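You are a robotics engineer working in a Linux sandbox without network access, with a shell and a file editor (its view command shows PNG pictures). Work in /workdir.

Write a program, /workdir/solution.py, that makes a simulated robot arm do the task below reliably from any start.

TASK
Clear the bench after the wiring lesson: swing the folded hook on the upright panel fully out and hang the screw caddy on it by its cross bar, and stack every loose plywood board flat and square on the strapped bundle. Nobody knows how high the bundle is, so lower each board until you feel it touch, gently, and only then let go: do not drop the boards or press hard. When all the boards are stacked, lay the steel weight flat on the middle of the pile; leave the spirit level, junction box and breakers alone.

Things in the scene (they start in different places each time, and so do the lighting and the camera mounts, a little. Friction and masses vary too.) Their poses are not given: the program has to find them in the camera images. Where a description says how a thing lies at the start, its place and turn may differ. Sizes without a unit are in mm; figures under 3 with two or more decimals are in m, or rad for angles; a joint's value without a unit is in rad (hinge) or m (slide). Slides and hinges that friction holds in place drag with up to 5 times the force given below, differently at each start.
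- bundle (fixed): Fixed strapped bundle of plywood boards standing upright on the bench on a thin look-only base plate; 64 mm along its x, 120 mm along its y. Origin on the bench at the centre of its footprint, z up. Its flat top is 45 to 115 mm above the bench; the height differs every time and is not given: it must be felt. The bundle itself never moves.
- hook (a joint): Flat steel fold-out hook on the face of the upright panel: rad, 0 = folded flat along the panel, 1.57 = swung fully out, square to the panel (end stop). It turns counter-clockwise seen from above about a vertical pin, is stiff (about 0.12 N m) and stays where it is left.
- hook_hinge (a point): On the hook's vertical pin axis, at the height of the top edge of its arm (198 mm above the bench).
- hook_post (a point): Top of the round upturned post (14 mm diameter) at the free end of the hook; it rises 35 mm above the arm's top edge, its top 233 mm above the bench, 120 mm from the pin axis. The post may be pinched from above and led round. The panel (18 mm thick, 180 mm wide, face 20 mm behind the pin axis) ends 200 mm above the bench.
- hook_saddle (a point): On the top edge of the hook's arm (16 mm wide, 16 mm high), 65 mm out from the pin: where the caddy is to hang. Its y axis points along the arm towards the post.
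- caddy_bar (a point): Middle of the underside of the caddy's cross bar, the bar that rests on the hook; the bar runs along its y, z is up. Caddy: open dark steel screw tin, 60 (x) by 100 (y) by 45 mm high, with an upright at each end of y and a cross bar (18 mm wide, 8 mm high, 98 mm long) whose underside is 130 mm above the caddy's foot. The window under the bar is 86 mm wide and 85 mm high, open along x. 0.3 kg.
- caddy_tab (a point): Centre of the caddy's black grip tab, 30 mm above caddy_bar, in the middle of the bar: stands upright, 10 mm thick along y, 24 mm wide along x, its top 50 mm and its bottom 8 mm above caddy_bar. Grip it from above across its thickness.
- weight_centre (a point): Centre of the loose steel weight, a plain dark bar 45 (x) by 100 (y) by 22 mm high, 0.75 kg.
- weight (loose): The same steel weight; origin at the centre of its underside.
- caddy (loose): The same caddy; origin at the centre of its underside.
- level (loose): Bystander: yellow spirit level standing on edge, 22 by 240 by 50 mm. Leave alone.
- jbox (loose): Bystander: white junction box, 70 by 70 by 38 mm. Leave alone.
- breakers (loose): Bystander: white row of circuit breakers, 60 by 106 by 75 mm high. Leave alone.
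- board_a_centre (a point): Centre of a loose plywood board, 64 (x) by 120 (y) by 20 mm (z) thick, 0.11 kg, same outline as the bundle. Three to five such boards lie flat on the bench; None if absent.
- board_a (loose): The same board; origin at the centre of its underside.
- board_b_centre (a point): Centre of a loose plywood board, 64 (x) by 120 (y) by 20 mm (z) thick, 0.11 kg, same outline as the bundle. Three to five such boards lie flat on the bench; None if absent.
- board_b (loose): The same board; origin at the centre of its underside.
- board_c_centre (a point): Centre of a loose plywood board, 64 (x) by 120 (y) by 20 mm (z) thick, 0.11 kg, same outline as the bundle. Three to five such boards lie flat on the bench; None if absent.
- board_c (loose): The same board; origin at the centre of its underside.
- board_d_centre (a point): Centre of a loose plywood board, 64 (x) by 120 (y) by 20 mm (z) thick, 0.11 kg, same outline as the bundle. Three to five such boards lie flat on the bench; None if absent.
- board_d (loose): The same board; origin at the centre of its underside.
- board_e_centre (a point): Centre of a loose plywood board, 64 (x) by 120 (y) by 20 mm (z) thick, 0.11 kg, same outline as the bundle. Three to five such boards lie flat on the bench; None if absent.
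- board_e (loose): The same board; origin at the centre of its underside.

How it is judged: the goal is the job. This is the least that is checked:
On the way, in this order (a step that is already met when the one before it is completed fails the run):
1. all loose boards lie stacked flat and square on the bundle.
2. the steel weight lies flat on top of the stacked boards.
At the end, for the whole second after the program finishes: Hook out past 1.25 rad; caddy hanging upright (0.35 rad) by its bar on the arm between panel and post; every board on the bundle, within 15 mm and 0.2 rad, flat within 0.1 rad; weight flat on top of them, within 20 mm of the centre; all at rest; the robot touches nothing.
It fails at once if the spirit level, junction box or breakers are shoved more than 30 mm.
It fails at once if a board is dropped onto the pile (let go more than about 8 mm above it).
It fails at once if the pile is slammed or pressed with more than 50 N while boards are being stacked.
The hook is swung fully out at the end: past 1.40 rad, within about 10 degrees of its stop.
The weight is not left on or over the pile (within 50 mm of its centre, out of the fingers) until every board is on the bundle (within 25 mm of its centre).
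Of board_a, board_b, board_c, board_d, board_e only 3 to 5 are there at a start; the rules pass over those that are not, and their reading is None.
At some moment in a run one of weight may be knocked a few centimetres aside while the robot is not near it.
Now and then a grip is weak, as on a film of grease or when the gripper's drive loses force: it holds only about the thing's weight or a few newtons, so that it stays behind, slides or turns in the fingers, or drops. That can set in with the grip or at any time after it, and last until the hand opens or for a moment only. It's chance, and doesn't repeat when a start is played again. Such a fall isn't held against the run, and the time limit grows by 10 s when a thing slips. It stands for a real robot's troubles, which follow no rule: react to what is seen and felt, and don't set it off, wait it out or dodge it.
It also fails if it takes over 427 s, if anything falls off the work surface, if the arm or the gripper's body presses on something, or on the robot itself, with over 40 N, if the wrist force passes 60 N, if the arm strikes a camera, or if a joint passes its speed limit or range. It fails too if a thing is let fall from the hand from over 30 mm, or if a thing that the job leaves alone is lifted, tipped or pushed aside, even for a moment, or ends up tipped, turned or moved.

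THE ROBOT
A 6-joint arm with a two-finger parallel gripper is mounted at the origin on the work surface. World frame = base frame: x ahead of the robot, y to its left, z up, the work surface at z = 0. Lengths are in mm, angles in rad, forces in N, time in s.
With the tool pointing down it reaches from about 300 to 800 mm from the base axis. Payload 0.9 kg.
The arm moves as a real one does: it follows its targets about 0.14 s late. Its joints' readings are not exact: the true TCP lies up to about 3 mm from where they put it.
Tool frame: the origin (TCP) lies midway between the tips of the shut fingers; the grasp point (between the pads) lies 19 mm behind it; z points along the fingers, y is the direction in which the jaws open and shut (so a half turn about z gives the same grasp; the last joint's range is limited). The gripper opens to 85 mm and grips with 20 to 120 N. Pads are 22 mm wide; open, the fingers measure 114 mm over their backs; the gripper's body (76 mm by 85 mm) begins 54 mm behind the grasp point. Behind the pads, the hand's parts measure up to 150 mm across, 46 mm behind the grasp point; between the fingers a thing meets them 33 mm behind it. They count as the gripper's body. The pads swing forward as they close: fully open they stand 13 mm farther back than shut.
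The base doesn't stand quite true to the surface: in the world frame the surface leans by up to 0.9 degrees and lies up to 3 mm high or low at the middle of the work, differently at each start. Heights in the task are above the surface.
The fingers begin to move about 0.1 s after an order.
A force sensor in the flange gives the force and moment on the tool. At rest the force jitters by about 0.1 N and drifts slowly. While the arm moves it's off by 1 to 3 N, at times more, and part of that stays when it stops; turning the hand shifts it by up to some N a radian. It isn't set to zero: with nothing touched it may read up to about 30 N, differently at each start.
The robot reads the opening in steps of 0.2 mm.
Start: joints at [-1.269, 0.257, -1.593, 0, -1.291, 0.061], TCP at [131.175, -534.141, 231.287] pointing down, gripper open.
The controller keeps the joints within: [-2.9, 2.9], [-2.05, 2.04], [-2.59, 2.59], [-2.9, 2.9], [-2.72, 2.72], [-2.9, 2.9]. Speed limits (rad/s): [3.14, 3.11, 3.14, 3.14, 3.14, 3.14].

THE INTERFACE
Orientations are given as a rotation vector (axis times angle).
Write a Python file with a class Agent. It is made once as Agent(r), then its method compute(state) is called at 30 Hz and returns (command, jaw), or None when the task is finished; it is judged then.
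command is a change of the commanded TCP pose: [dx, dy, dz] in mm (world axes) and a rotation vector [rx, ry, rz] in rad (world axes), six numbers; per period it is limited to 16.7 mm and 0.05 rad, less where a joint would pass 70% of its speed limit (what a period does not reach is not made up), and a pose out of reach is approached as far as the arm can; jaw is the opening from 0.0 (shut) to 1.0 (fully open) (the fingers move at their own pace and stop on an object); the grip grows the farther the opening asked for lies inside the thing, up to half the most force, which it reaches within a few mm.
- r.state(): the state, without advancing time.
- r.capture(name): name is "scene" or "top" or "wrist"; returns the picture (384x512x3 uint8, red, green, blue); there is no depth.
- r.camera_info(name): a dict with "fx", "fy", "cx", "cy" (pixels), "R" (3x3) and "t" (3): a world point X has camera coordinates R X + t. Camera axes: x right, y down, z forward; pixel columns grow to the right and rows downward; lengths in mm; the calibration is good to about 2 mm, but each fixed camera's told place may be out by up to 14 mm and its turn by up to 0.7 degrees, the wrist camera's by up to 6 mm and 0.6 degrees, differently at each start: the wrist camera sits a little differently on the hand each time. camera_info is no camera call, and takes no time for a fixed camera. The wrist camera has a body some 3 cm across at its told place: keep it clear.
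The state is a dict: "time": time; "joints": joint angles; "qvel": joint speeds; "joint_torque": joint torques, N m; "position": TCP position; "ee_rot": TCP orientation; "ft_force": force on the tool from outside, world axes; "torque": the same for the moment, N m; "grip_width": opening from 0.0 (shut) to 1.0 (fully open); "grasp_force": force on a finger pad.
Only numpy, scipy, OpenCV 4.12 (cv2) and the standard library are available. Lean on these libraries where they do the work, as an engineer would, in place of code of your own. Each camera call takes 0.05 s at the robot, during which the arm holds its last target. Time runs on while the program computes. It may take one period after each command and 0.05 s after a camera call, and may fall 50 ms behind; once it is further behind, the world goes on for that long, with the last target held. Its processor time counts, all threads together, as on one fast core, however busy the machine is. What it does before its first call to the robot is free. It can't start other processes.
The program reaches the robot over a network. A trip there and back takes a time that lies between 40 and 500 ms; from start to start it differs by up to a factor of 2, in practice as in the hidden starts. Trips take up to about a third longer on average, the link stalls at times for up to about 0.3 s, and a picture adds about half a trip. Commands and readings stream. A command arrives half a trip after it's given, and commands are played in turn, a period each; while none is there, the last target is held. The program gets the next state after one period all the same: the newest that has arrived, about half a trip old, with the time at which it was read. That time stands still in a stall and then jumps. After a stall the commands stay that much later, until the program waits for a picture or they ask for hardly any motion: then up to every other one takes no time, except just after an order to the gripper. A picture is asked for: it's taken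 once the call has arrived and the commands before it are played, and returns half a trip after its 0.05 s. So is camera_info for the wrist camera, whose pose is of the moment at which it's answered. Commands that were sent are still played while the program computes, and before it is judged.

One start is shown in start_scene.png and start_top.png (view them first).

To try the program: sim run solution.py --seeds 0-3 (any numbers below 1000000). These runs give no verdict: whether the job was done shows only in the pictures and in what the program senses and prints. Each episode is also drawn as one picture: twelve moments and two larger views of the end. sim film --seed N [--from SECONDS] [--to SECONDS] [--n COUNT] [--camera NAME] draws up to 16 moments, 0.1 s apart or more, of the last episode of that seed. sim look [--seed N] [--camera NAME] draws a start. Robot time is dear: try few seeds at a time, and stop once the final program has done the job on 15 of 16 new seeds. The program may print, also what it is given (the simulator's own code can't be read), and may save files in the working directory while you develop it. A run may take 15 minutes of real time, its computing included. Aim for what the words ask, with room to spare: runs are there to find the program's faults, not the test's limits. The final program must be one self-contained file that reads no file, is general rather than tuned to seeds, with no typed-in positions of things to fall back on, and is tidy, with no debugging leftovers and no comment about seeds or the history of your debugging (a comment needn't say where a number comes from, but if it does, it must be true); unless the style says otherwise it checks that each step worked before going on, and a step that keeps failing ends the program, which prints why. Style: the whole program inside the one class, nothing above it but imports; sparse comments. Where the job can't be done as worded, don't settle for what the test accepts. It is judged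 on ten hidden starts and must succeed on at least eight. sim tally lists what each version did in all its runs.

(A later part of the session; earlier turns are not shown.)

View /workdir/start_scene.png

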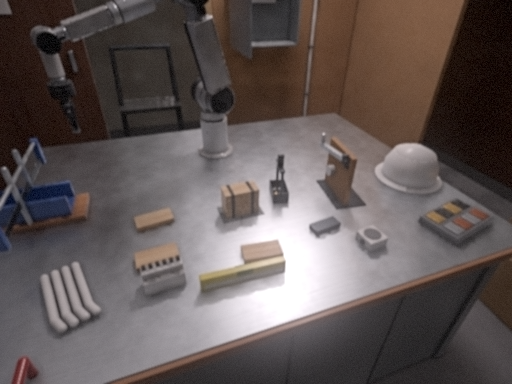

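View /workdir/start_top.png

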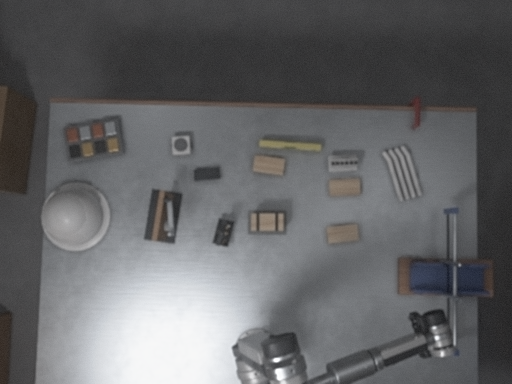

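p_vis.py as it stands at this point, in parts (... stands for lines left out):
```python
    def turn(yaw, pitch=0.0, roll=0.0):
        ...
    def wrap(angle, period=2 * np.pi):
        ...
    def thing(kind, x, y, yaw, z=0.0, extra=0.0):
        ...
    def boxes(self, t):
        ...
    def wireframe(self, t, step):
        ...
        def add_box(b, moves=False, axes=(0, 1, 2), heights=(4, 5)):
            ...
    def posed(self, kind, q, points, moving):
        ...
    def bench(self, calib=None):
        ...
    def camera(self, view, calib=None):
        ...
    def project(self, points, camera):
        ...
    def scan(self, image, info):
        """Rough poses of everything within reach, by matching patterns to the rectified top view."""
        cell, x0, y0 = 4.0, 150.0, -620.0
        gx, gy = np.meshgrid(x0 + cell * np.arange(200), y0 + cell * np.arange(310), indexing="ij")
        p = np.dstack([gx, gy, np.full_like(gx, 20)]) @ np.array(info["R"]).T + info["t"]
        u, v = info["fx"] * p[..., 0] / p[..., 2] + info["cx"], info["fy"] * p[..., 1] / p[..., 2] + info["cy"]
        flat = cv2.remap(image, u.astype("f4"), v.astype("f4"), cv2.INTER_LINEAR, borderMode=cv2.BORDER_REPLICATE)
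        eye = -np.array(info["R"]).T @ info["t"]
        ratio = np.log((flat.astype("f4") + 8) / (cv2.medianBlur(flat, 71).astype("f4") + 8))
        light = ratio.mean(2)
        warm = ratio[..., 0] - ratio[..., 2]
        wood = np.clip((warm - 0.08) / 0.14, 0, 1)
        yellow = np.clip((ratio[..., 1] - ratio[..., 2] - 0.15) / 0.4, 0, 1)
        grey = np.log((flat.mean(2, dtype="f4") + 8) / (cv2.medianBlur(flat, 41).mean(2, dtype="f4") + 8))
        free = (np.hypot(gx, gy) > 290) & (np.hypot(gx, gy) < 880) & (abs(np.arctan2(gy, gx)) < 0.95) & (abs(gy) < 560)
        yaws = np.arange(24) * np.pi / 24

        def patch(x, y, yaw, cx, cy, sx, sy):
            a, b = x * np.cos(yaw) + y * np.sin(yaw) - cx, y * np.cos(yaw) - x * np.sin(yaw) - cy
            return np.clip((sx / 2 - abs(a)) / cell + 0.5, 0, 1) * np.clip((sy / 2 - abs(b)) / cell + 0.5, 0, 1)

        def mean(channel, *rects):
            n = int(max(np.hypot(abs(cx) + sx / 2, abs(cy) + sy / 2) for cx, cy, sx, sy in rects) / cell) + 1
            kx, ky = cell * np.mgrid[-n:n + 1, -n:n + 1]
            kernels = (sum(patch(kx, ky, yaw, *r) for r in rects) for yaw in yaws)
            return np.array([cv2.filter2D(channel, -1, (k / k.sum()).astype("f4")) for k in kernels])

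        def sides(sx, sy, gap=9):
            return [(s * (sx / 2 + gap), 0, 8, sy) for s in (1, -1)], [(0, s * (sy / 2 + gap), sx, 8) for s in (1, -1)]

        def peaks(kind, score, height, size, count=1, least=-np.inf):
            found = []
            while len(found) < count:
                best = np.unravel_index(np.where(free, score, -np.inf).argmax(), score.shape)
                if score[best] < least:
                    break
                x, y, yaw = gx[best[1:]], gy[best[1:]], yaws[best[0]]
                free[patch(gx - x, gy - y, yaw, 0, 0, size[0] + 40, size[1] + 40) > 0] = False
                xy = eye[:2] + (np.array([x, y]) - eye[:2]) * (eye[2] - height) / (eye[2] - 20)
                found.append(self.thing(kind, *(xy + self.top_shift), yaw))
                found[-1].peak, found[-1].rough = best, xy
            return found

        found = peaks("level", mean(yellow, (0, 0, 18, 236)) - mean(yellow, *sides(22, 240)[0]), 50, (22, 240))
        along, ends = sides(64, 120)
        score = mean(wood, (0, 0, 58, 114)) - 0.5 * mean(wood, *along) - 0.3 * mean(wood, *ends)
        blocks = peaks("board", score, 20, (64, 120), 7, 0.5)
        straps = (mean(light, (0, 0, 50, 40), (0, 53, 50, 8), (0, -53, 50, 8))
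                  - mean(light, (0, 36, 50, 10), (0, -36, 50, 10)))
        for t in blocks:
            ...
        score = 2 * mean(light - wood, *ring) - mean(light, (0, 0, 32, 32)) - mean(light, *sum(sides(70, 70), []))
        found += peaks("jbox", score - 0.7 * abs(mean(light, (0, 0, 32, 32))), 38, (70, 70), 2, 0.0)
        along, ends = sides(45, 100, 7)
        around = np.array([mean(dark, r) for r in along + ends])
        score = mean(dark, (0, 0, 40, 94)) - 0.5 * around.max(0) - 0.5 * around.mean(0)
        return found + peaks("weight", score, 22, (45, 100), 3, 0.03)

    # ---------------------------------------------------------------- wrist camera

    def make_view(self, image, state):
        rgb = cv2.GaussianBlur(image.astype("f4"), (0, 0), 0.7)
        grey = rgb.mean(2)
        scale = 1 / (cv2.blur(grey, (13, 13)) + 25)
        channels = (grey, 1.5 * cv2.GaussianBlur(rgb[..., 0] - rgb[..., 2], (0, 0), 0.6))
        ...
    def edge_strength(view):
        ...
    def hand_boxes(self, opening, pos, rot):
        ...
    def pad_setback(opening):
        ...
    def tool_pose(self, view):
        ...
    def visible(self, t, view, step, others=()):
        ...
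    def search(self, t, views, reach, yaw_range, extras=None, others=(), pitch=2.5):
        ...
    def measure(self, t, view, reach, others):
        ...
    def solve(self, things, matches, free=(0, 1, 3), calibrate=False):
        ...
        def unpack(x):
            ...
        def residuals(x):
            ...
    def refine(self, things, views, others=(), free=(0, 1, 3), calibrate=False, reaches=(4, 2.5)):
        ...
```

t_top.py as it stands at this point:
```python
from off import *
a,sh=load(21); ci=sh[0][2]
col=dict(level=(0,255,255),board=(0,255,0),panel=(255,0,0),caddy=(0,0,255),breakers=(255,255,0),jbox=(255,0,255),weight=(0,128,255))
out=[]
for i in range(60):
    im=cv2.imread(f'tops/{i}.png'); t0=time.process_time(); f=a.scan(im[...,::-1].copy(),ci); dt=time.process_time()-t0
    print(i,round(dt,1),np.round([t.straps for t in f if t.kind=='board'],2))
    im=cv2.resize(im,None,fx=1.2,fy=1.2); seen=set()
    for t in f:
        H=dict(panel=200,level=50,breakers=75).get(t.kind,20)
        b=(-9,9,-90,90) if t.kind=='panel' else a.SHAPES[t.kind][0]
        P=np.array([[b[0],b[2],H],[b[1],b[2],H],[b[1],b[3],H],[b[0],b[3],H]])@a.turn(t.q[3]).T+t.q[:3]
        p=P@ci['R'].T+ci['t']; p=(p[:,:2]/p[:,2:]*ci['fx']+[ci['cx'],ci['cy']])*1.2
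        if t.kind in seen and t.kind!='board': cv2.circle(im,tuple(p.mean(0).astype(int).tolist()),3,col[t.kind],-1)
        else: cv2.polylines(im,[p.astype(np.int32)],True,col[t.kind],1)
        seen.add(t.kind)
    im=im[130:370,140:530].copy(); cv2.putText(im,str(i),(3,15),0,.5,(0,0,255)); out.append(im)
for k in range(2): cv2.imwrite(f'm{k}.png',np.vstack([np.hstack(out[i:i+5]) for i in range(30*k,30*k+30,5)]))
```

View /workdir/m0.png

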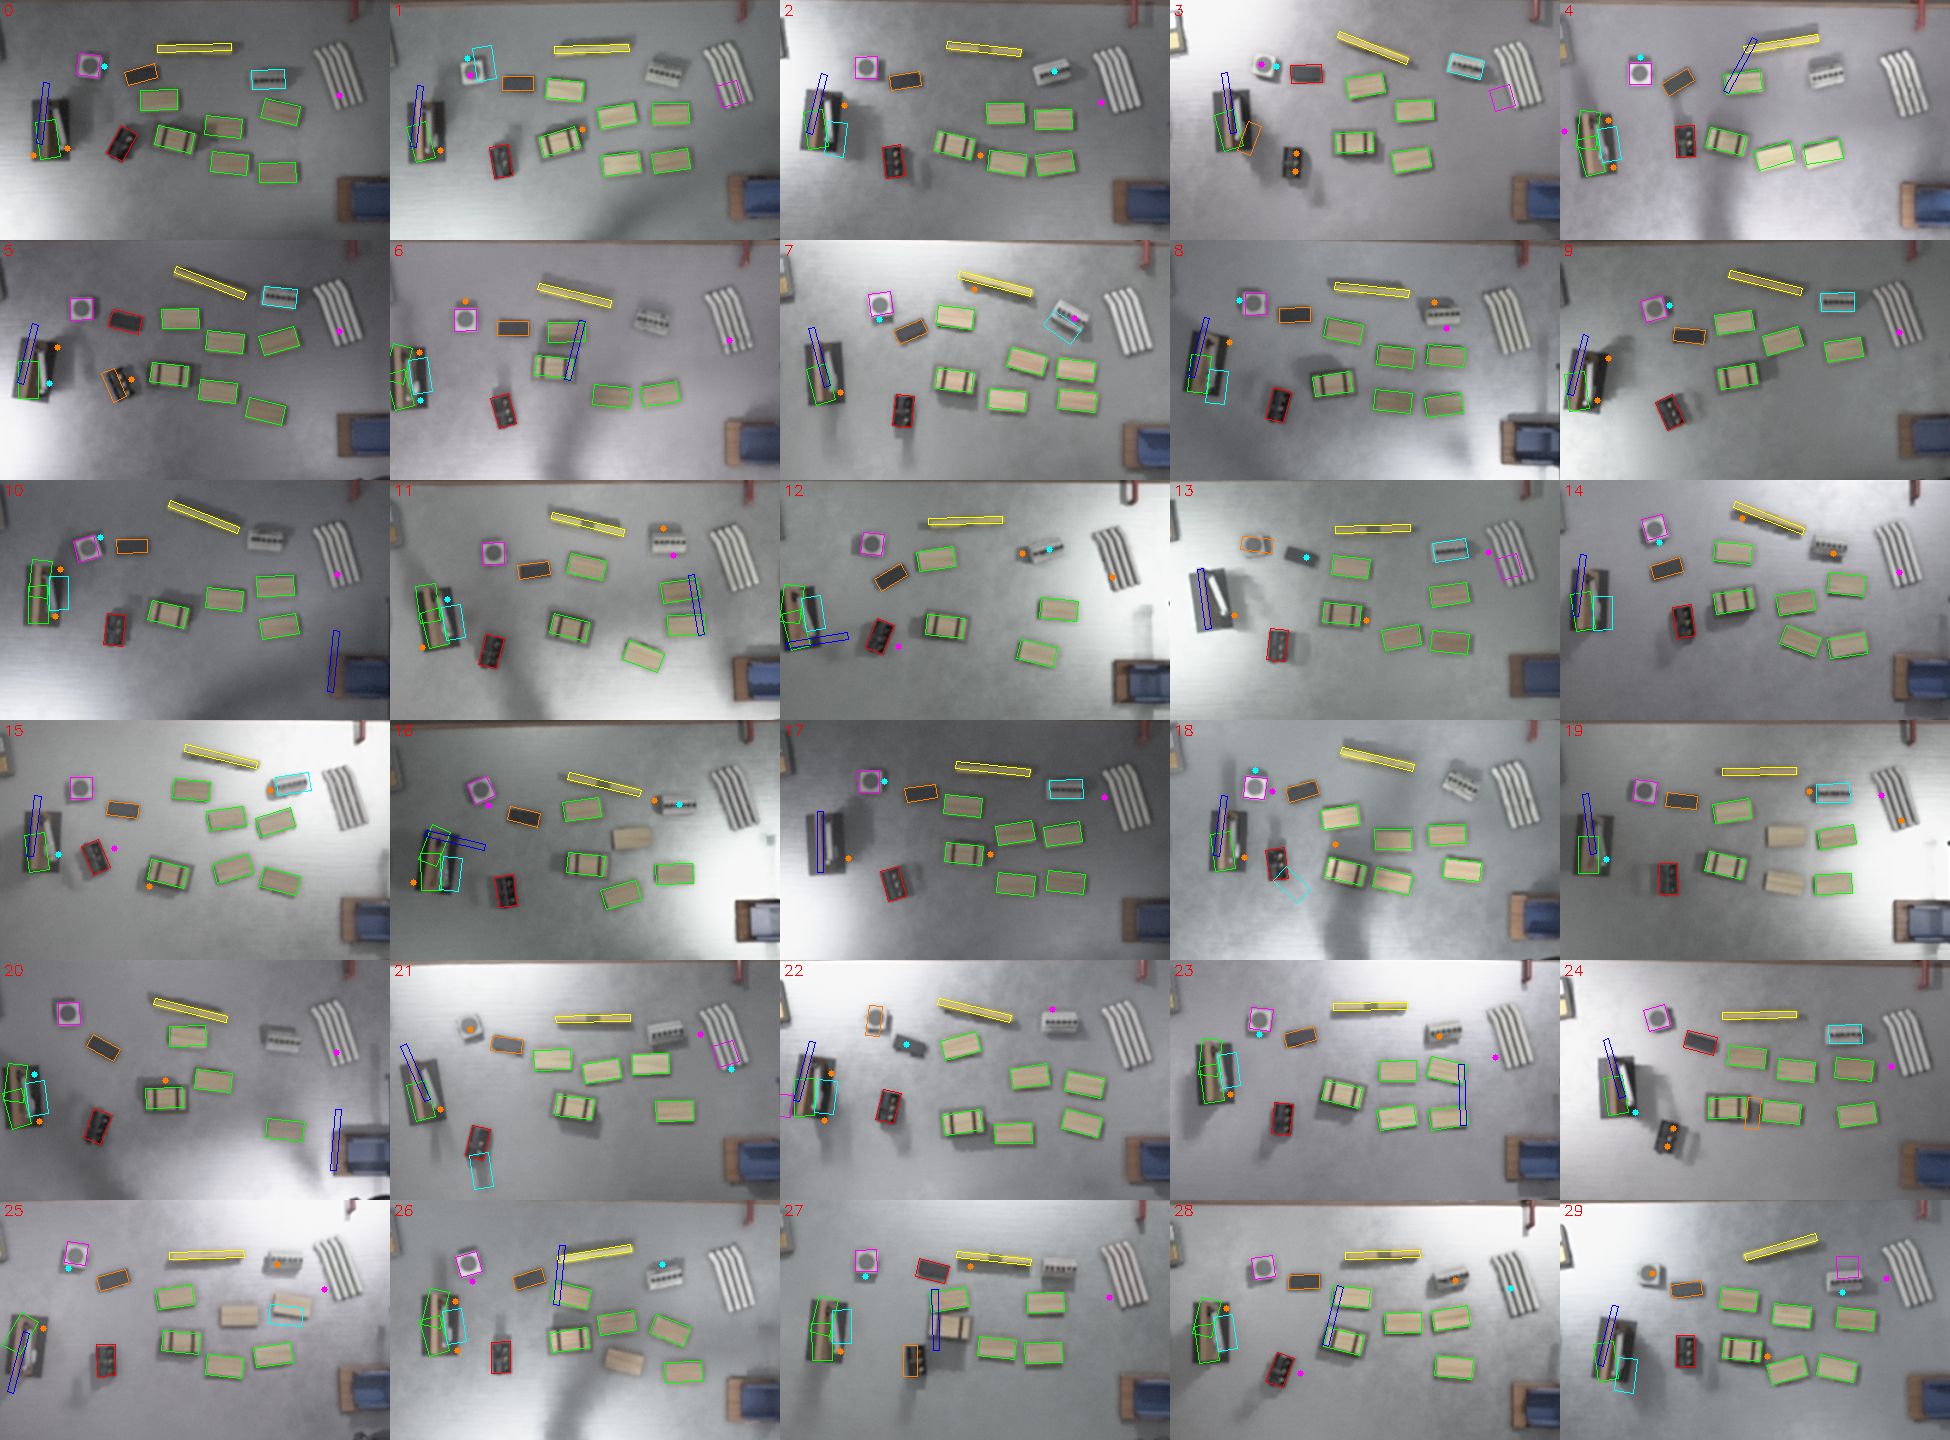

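```bash
cd /workdir; python3 - <<'E'
s=open('p_vis.py').read()
a=s.index("        ratio = np.log("); b=s.index("        yaws = np.arange(24)")
s=s[:a]+'''        free = (np.hypot(gx, gy) > 290) & (np.hypot(gx, gy) < 880) & (abs(np.arctan2(gy, gx)) < 0.95) & (abs(gy) < 560)
        logs = np.log(flat.astype("f4") + 8)
        tint = logs - logs[..., 2:]
        tint -= np.median(tint[free], axis=0)
        wood = np.clip((tint[..., 0] - 0.09) / 0.12, 0, 1)
        yellow = np.clip((tint[..., 1] - 0.15) / 0.4, 0, 1)
        grey = cv2.cvtColor(flat, cv2.COLOR_RGB2GRAY)
        light = np.log((grey.astype("f4") + 8) / (cv2.medianBlur(grey, 61).astype("f4") + 8))
        dark = np.clip(-light, -0.1, 0.8) * (1 - wood)
        specks = np.maximum(light - cv2.medianBlur(light, 5), 0)
'''+s[b:]
a=s.index('        found = peaks("level"'); b=s.index("    # ---------------------------------------------------------------- wrist")
s=s[:a]+'''        def pair(channel, cx, cy, sx, sy):
            return np.array([mean(channel, (s * cx, s * cy, sx, sy)) for s in (1, -1)])

        def ring(sx, sy, gap=9):
            return [r for s in (1, -1) for r in ((s * (sx / 2 + gap), 0, 8, sy), (0, s * (sy / 2 + gap), sx, 8))]

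        found = peaks("level", pair(yellow, 0, 60, 18, 116).min(0) - mean(yellow, *ring(22, 240)), 50, (22, 240))
        score = (pair(wood, 0, 48, 16, 94).min(0) - pair(wood, 20, 0, 8, 190).min(0) - pair(wood, 0, 110, 16, 8).mean(0)
                 + pair(np.clip(-light, -0.2, 0.5), 26, 0, 20, 170).mean(0) - mean(wood, *ring(150, 200)))
        found += peaks("panel", score, 200, (160, 200))
        between = np.minimum(mean(light, (0, 0, 50, 40)), mean(light, (0, 53, 50, 8), (0, -53, 50, 8)))
        score = mean(wood, (0, 0, 58, 44), (0, 53, 58, 10), (0, -53, 58, 10)) + between - pair(light, 0, 36, 50, 10).max(0)
        found += peaks("bundle", score, 80, (64, 120))
        found += peaks("board", mean(wood, (0, 0, 58, 114)) - 0.6 * mean(wood, *ring(64, 120)), 20, (64, 120), 6, 0.6)
        texture = mean(specks, (0, 0, 28, 76))
        score = mean(dark, (0, 0, 56, 96)) - 0.5 * mean(dark, *ring(60, 100)) + 5 * np.minimum(texture, 0.08)
        found += peaks("caddy", score - 2 * pair(np.maximum(light, 0), 22, 0, 12, 96).max(0), 40, (60, 100))
        around = np.array([mean(dark, r) for r in ring(45, 100, 7)])
        score = pair(dark, 0, 24, 40, 46).min(0) - 0.5 * around.max(0) - 0.5 * around.mean(0) - 3 * texture
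        found += peaks("weight", score, 22, (45, 100), 2, 0.08)
        score = (pair(light - wood, 15, 0, 8, 96).min(0) - pair(light, 0, 24, 8, 48).max(0)
                 - 0.5 * pair(abs(light), 0, 75, 40, 16).mean(0))
        found += peaks("breakers", score, 75, (60, 106), 2, 0.05)
        corners = [(x, y, 12, 12) for x in (27, -27) for y in (27, -27)]
        score = (np.min([mean(light - wood, r) for r in corners], 0) - 0.5 * mean(light, (0, 0, 32, 32))
                 - 0.5 * mean(light, *ring(70, 70)))
        return found + peaks("jbox", score, 38, (70, 70), 2, 0.05)

'''+s[b:]
a=s.index("        def sides("); b=s.index("        def peaks(")
s=s[:a]+s[b:]
s=s.replace("found[-1].peak, found[-1].rough = best, xy","found[-1].sc, found[-1].rough = score[best], xy")
open('p_vis.py','w').write(s)
s=open('t_top.py').read()
s=s.replace("np.round([t.straps for t in f if t.kind=='board'],2)","' '.join(f'{t.kind[:2]}{t.sc:.2f}' for t in f)").replace("col=dict(","col=dict(bundle=(255,255,255),").replace("a.SHAPES[t.kind][0]","a.SHAPES[t.kind.replace('bundle','board')][0]")
open('t_top.py','w').write(s)
E
python3 t_top.py
```

View /workdir/m0.png

View /workdir/m1.png

```text
0 2.6 le0.31 pa1.41 bu1.55 bo0.97 bo0.95 bo0.94 bo0.94 bo0.94 ca0.95 we0.35 we0.14 br0.38 br0.32 jb0.52 jb0.12
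1 2.6 le0.32 pa1.30 bu1.58 bo0.97 bo0.97 bo0.95 bo0.95 bo0.93 ca0.85 we0.31 we0.20 br0.33 br0.30 jb0.47 jb0.09
2 2.8 le0.29 pa1.40 bu1.54 bo0.96 bo0.95 bo0.94 bo0.92 ca0.94 we0.46 we0.18 br0.42 br0.31 jb0.36 jb0.10
3 3.0 le0.29 pa1.33 bu1.42 bo0.95 bo0.93 bo0.93 ca0.91 we0.39 we0.19 br0.35 br0.14 jb0.20 jb0.14
4 3.0 le0.33 pa1.26 bu1.43 bo0.94 bo0.93 bo0.82 ca0.92 we0.33 we0.17 br0.29 br0.27 jb0.46 jb0.10
5 2.5 le0.33 pa1.40 bu1.55 bo0.97 bo0.96 bo0.96 bo0.95 bo0.95 ca0.88 we0.39 we0.15 br0.45 br0.27 jb0.49 jb0.10
6 2.5 le0.32 pa1.19 bu1.43 bo0.95 bo0.93 bo0.91 ca1.01 we0.36 we0.12 br0.29 br0.28 jb0.39 jb0.16
7 2.9 le0.29 pa1.31 bu1.56 bo0.93 bo0.93 bo0.92 bo0.92 bo0.92 ca0.95 we0.37 we0.21 br0.28 br0.10 jb0.16 jb0.15
8 3.0 le0.34 pa1.26 bu1.56 bo0.98 bo0.97 bo0.96 bo0.96 bo0.95 ca0.95 we0.48 we0.16 br0.32 br0.25 jb0.39 jb0.08
9 3.1 le0.28 pa1.25 bu1.58 bo0.96 bo0.94 bo0.94 ca1.02 we0.46 we0.16 br0.45 br0.36 jb0.32 jb0.10
10 2.9 le0.37 pa1.31 bu1.48 bo0.96 bo0.96 bo0.94 ca0.76 we0.28 we0.11 br0.38 br0.35 jb0.44 jb0.06
11 2.8 le0.34 pa1.30 bu1.47 bo0.96 bo0.95 bo0.93 bo0.92 ca0.86 we0.47 we0.17 br0.26 br0.21 jb0.41 jb0.09
12 3.0 le0.27 pa1.22 bu1.55 bo0.94 bo0.93 bo0.91 ca0.86 we0.49 we0.19 br0.37 br0.36 jb0.36 jb0.17
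13 3.0 le0.18 pa1.07 bu1.32 bo0.96 bo0.94 bo0.93 bo0.92 ca0.87 we0.37 we0.19 br0.38 br0.30 jb0.09 jb0.07
14 2.9 le0.28 pa1.18 bu1.54 bo0.98 bo0.97 bo0.93 bo0.92 bo0.90 ca0.89 we0.40 we0.19 br0.34 br0.31 jb0.22 jb0.11
15 2.8 le0.16 pa1.22 bu1.32 bo0.90 bo0.89 bo0.85 bo0.75 bo0.62 ca0.77 we0.38 we0.17 br0.18 br0.07 jb0.15 jb0.07
16 3.1 le0.25 pa1.23 bu1.45 bo0.96 bo0.95 bo0.92 bo0.84 ca0.94 we0.51 we0.19 br0.39 br0.23 jb0.40 jb0.11
17 3.1 le0.26 pa1.13 bu1.35 bo0.94 bo0.94 bo0.93 bo0.93 bo0.93 ca0.83 we0.23 we0.14 br0.37 br0.18 jb0.33 jb0.07
18 3.1 le0.31 pa1.31 bu1.50 bo0.97 bo0.97 bo0.95 bo0.95 bo0.94 ca0.97 we0.36 we0.12 br0.34 br0.13 jb0.42 jb0.07
19 2.9 le0.20 pa1.19 bu1.32 bo0.91 bo0.90 bo0.88 bo0.87 bo0.78 ca0.71 we0.37 we0.17 br0.39 br0.34 jb0.35 jb0.13
20 3.0 le0.34 pa1.21 bu1.54 bo0.96 bo0.95 ca0.81 we0.43 we0.15 br0.30 br0.27 jb0.44 jb0.10
21 3.2 le0.17 pa1.37 bu1.48 bo0.94 bo0.93 bo0.88 bo0.87 ca0.76 we0.30 we0.19 br0.28 br0.10 jb0.10 jb0.07
22 3.2 le0.31 pa1.30 bu1.60 bo0.95 bo0.94 bo0.94 bo0.94 bo0.93 ca0.96 we0.37 we0.23 br0.23 br0.16 jb0.08 jb0.08
23 3.2 le0.28 pa1.38 bu1.57 bo0.97 bo0.97 bo0.96 bo0.94 ca0.94 we0.40 we0.15 br0.34 br0.20 jb0.34 jb0.09
24 3.2 le0.33 pa1.39 bu1.49 bo0.97 bo0.96 bo0.94 bo0.94 bo0.93 ca1.01 we0.51 we0.25 br0.34 br0.31 jb0.20 jb0.09
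25 3.1 le0.17 pa1.23 bu1.32 bo0.94 bo0.94 bo0.90 bo0.89 bo0.77 ca0.74 we0.32 we0.16 br0.26 br0.14 jb0.08 jb0.07
26 3.0 le0.37 pa1.34 bu1.47 bo0.97 bo0.97 bo0.96 bo0.96 bo0.95 ca0.90 we0.36 we0.14 br0.33 br0.22 jb0.48 jb0.09
27 3.1 le0.31 pa1.40 bu1.55 bo0.96 bo0.95 bo0.93 bo0.88 ca0.91 we0.43 we0.23 br0.15 br0.13 jb0.32 jb0.09
28 3.3 le0.21 pa1.24 bu1.55 bo0.97 bo0.96 bo0.96 bo0.96 ca0.98 we0.45 we0.19 br0.37 br0.35 jb0.31 jb0.16
29 3.2 le0.35 pa1.33 bu1.59 bo0.96 bo0.96 bo0.95 bo0.95 bo0.95 ca0.96 we0.36 we0.22 br0.25 br0.09 jb0.11 jb0.10
30 3.2 le0.25 pa1.19 bu1.50 bo0.97 bo0.96 bo0.95 bo0.92 bo0.90 ca0.92 we0.45 we0.17 br0.32 br0.30 jb0.27 jb0.07
31 3.3 le0.27 pa1.32 bu1.50 bo0.95 bo0.94 bo0.94 bo0.92 ca0.97 we0.46 we0.19 br0.29 br0.28 jb0.44 jb0.09
32 3.1 le0.33 pa1.26 bu1.37 bo0.94 bo0.93 bo0.91 bo0.90 bo0.86 ca0.87 we0.36 we0.18 br0.41 br0.30 jb0.09 jb0.08
33 3.2 le0.29 pa1.33 bu1.56 bo0.95 bo0.94 bo0.92 ca0.91 we0.38 we0.15 br0.40 br0.18 jb0.12 jb0.09
34 3.2 le0.17 pa1.23 bu1.47 bo0.96 bo0.96 bo0.96 bo0.93 ca0.73 we0.26 we0.14 br0.32 br0.19 jb0.35 jb0.13
35 3.2 le0.22 pa1.30 bu1.35 bo0.96 bo0.96 bo0.96 bo0.96 ca0.67 we0.28 we0.17 br0.32 br0.24 jb0.41 jb0.08
36 3.2 le0.25 pa1.40 bu1.47 bo0.96 bo0.96 bo0.94 ca0.83 we0.29 we0.18 br0.29 br0.13 jb0.36 jb0.06
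37 3.2 le0.33 pa1.10 bu1.56 bo0.96 bo0.95 bo0.94 bo0.94 bo0.91 ca0.93 we0.33 we0.17 br0.44 br0.25 jb0.48 jb0.09
38 3.2 le0.22 pa1.23 bu1.51 bo0.96 bo0.95 bo0.94 bo0.90 bo0.88 ca0.75 we0.35 we0.20 br0.31 br0.23 jb0.23 jb0.12
39 3.1 le0.23 pa1.28 bu1.55 bo0.96 bo0.95 bo0.94 ca0.92 we0.50 we0.22 br0.25 br0.20 jb0.20 jb0.08
40 3.0 le0.26 pa1.32 bu1.46 bo0.97 bo0.95 bo0.95 bo0.94 ca0.84 we0.39 we0.16 br0.31 br0.29 jb0.40 jb0.10
41 3.2 le0.09 pa1.36 bu1.45 bo0.96 bo0.94 bo0.90 bo0.90 ca1.05 we0.26 we0.15 br0.30 br0.09 jb0.11 jb0.08
42 3.3 le0.19 pa1.28 bu1.45 bo0.94 bo0.94 bo0.92 bo0.91 bo0.91 ca0.68 we0.22 we0.18 br0.34 br0.21 jb0.31 jb0.09
43 3.3 le0.34 pa1.34 bu1.54 bo0.96 bo0.95 bo0.94 bo0.92 ca0.85 we0.31 we0.12 br0.36 br0.35 jb0.34 jb0.09
44 3.1 le0.28 pa1.33 bu1.57 bo0.96 bo0.95 bo0.94 bo0.93 bo0.92 ca1.02 we0.53 we0.19 br0.37 br0.28 jb0.10 jb0.10
45 3.0 le0.29 pa1.39 bu1.62 bo0.94 bo0.93 bo0.92 bo0.85 ca0.92 we0.32 we0.16 br0.36 br0.25 jb0.23 jb0.11
46 3.2 le0.38 pa1.23 bu1.55 bo0.96 bo0.96 bo0.94 bo0.92 ca0.87 we0.19 we0.12 br0.30 br0.26 jb0.51 jb0.07
47 3.2 le0.22 pa1.37 bu1.59 bo0.96 bo0.95 bo0.94 bo0.93 ca0.97 we0.52 we0.21 br0.13 br0.11 jb0.09 jb0.09
48 3.2 le0.28 pa1.28 bu1.57 bo0.95 bo0.94 bo0.93 bo0.92 ca0.92 we0.34 we0.26 br0.37 br0.08 jb0.31 jb0.08
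49 3.0 le0.26 pa1.16 bu1.40 bo0.95 bo0.93 bo0.92 bo0.91 ca0.94 we0.37 we0.18 br0.25 br0.24 jb0.12 jb0.09
50 3.2 le0.31 pa1.17 bu1.47 bo0.96 bo0.95 bo0.94 ca0.84 we0.38 we0.20 br0.42 br0.37 jb0.33 jb0.14
51 3.3 le0.29 pa1.34 bu1.59 bo0.96 bo0.96 bo0.94 bo0.93 ca0.87 we0.29 we0.12 br0.36 br0.31 jb0.18 jb0.13
52 3.2 le0.32 pa1.25 bu1.56 bo0.96 bo0.95 bo0.94 ca0.88 we0.43 we0.19 br0.40 br0.36 jb0.41 jb0.15
53 3.2 le0.27 pa1.21 bu1.48 bo0.95 bo0.93 bo0.91 bo0.89 ca0.87 we0.40 we0.22 br0.29 br0.15 jb0.27 jb0.25
54 3.3 le0.21 pa1.41 bu1.32 bo0.94 bo0.90 bo0.90 bo0.88 bo0.83 ca0.81 we0.30 we0.12 br0.28 br0.26 jb0.43 jb0.11
55 3.2 le0.29 pa1.34 bu1.46 bo0.96 bo0.95 bo0.94 bo0.93 bo0.93 ca0.92 we0.30 we0.14 br0.44 br0.34 jb0.45 jb0.09
56 3.2 le0.29 pa1.31 bu1.52 bo0.97 bo0.96 bo0.96 bo0.95 bo0.94 ca1.04 we0.40 we0.15 br0.40 br0.30 jb0.45 jb0.09
57 3.1 le0.33 pa1.35 bu1.55 bo0.96 bo0.94 bo0.94 bo0.89 ca0.97 we0.29 we0.18 br0.31 br0.21 jb0.40 jb0.09
58 3.3 le0.24 pa1.34 bu1.44 bo0.96 bo0.95 bo0.93 bo0.92 ca0.84 we0.38 we0.16 br0.31 br0.15 jb0.33 jb0.06
59 3.3 le0.27 pa1.42 bu1.58 bo0.93 bo0.93 bo0.91 ca0.91 we0.17 we0.15 br0.27 br0.22 jb0.24 jb0.13
```

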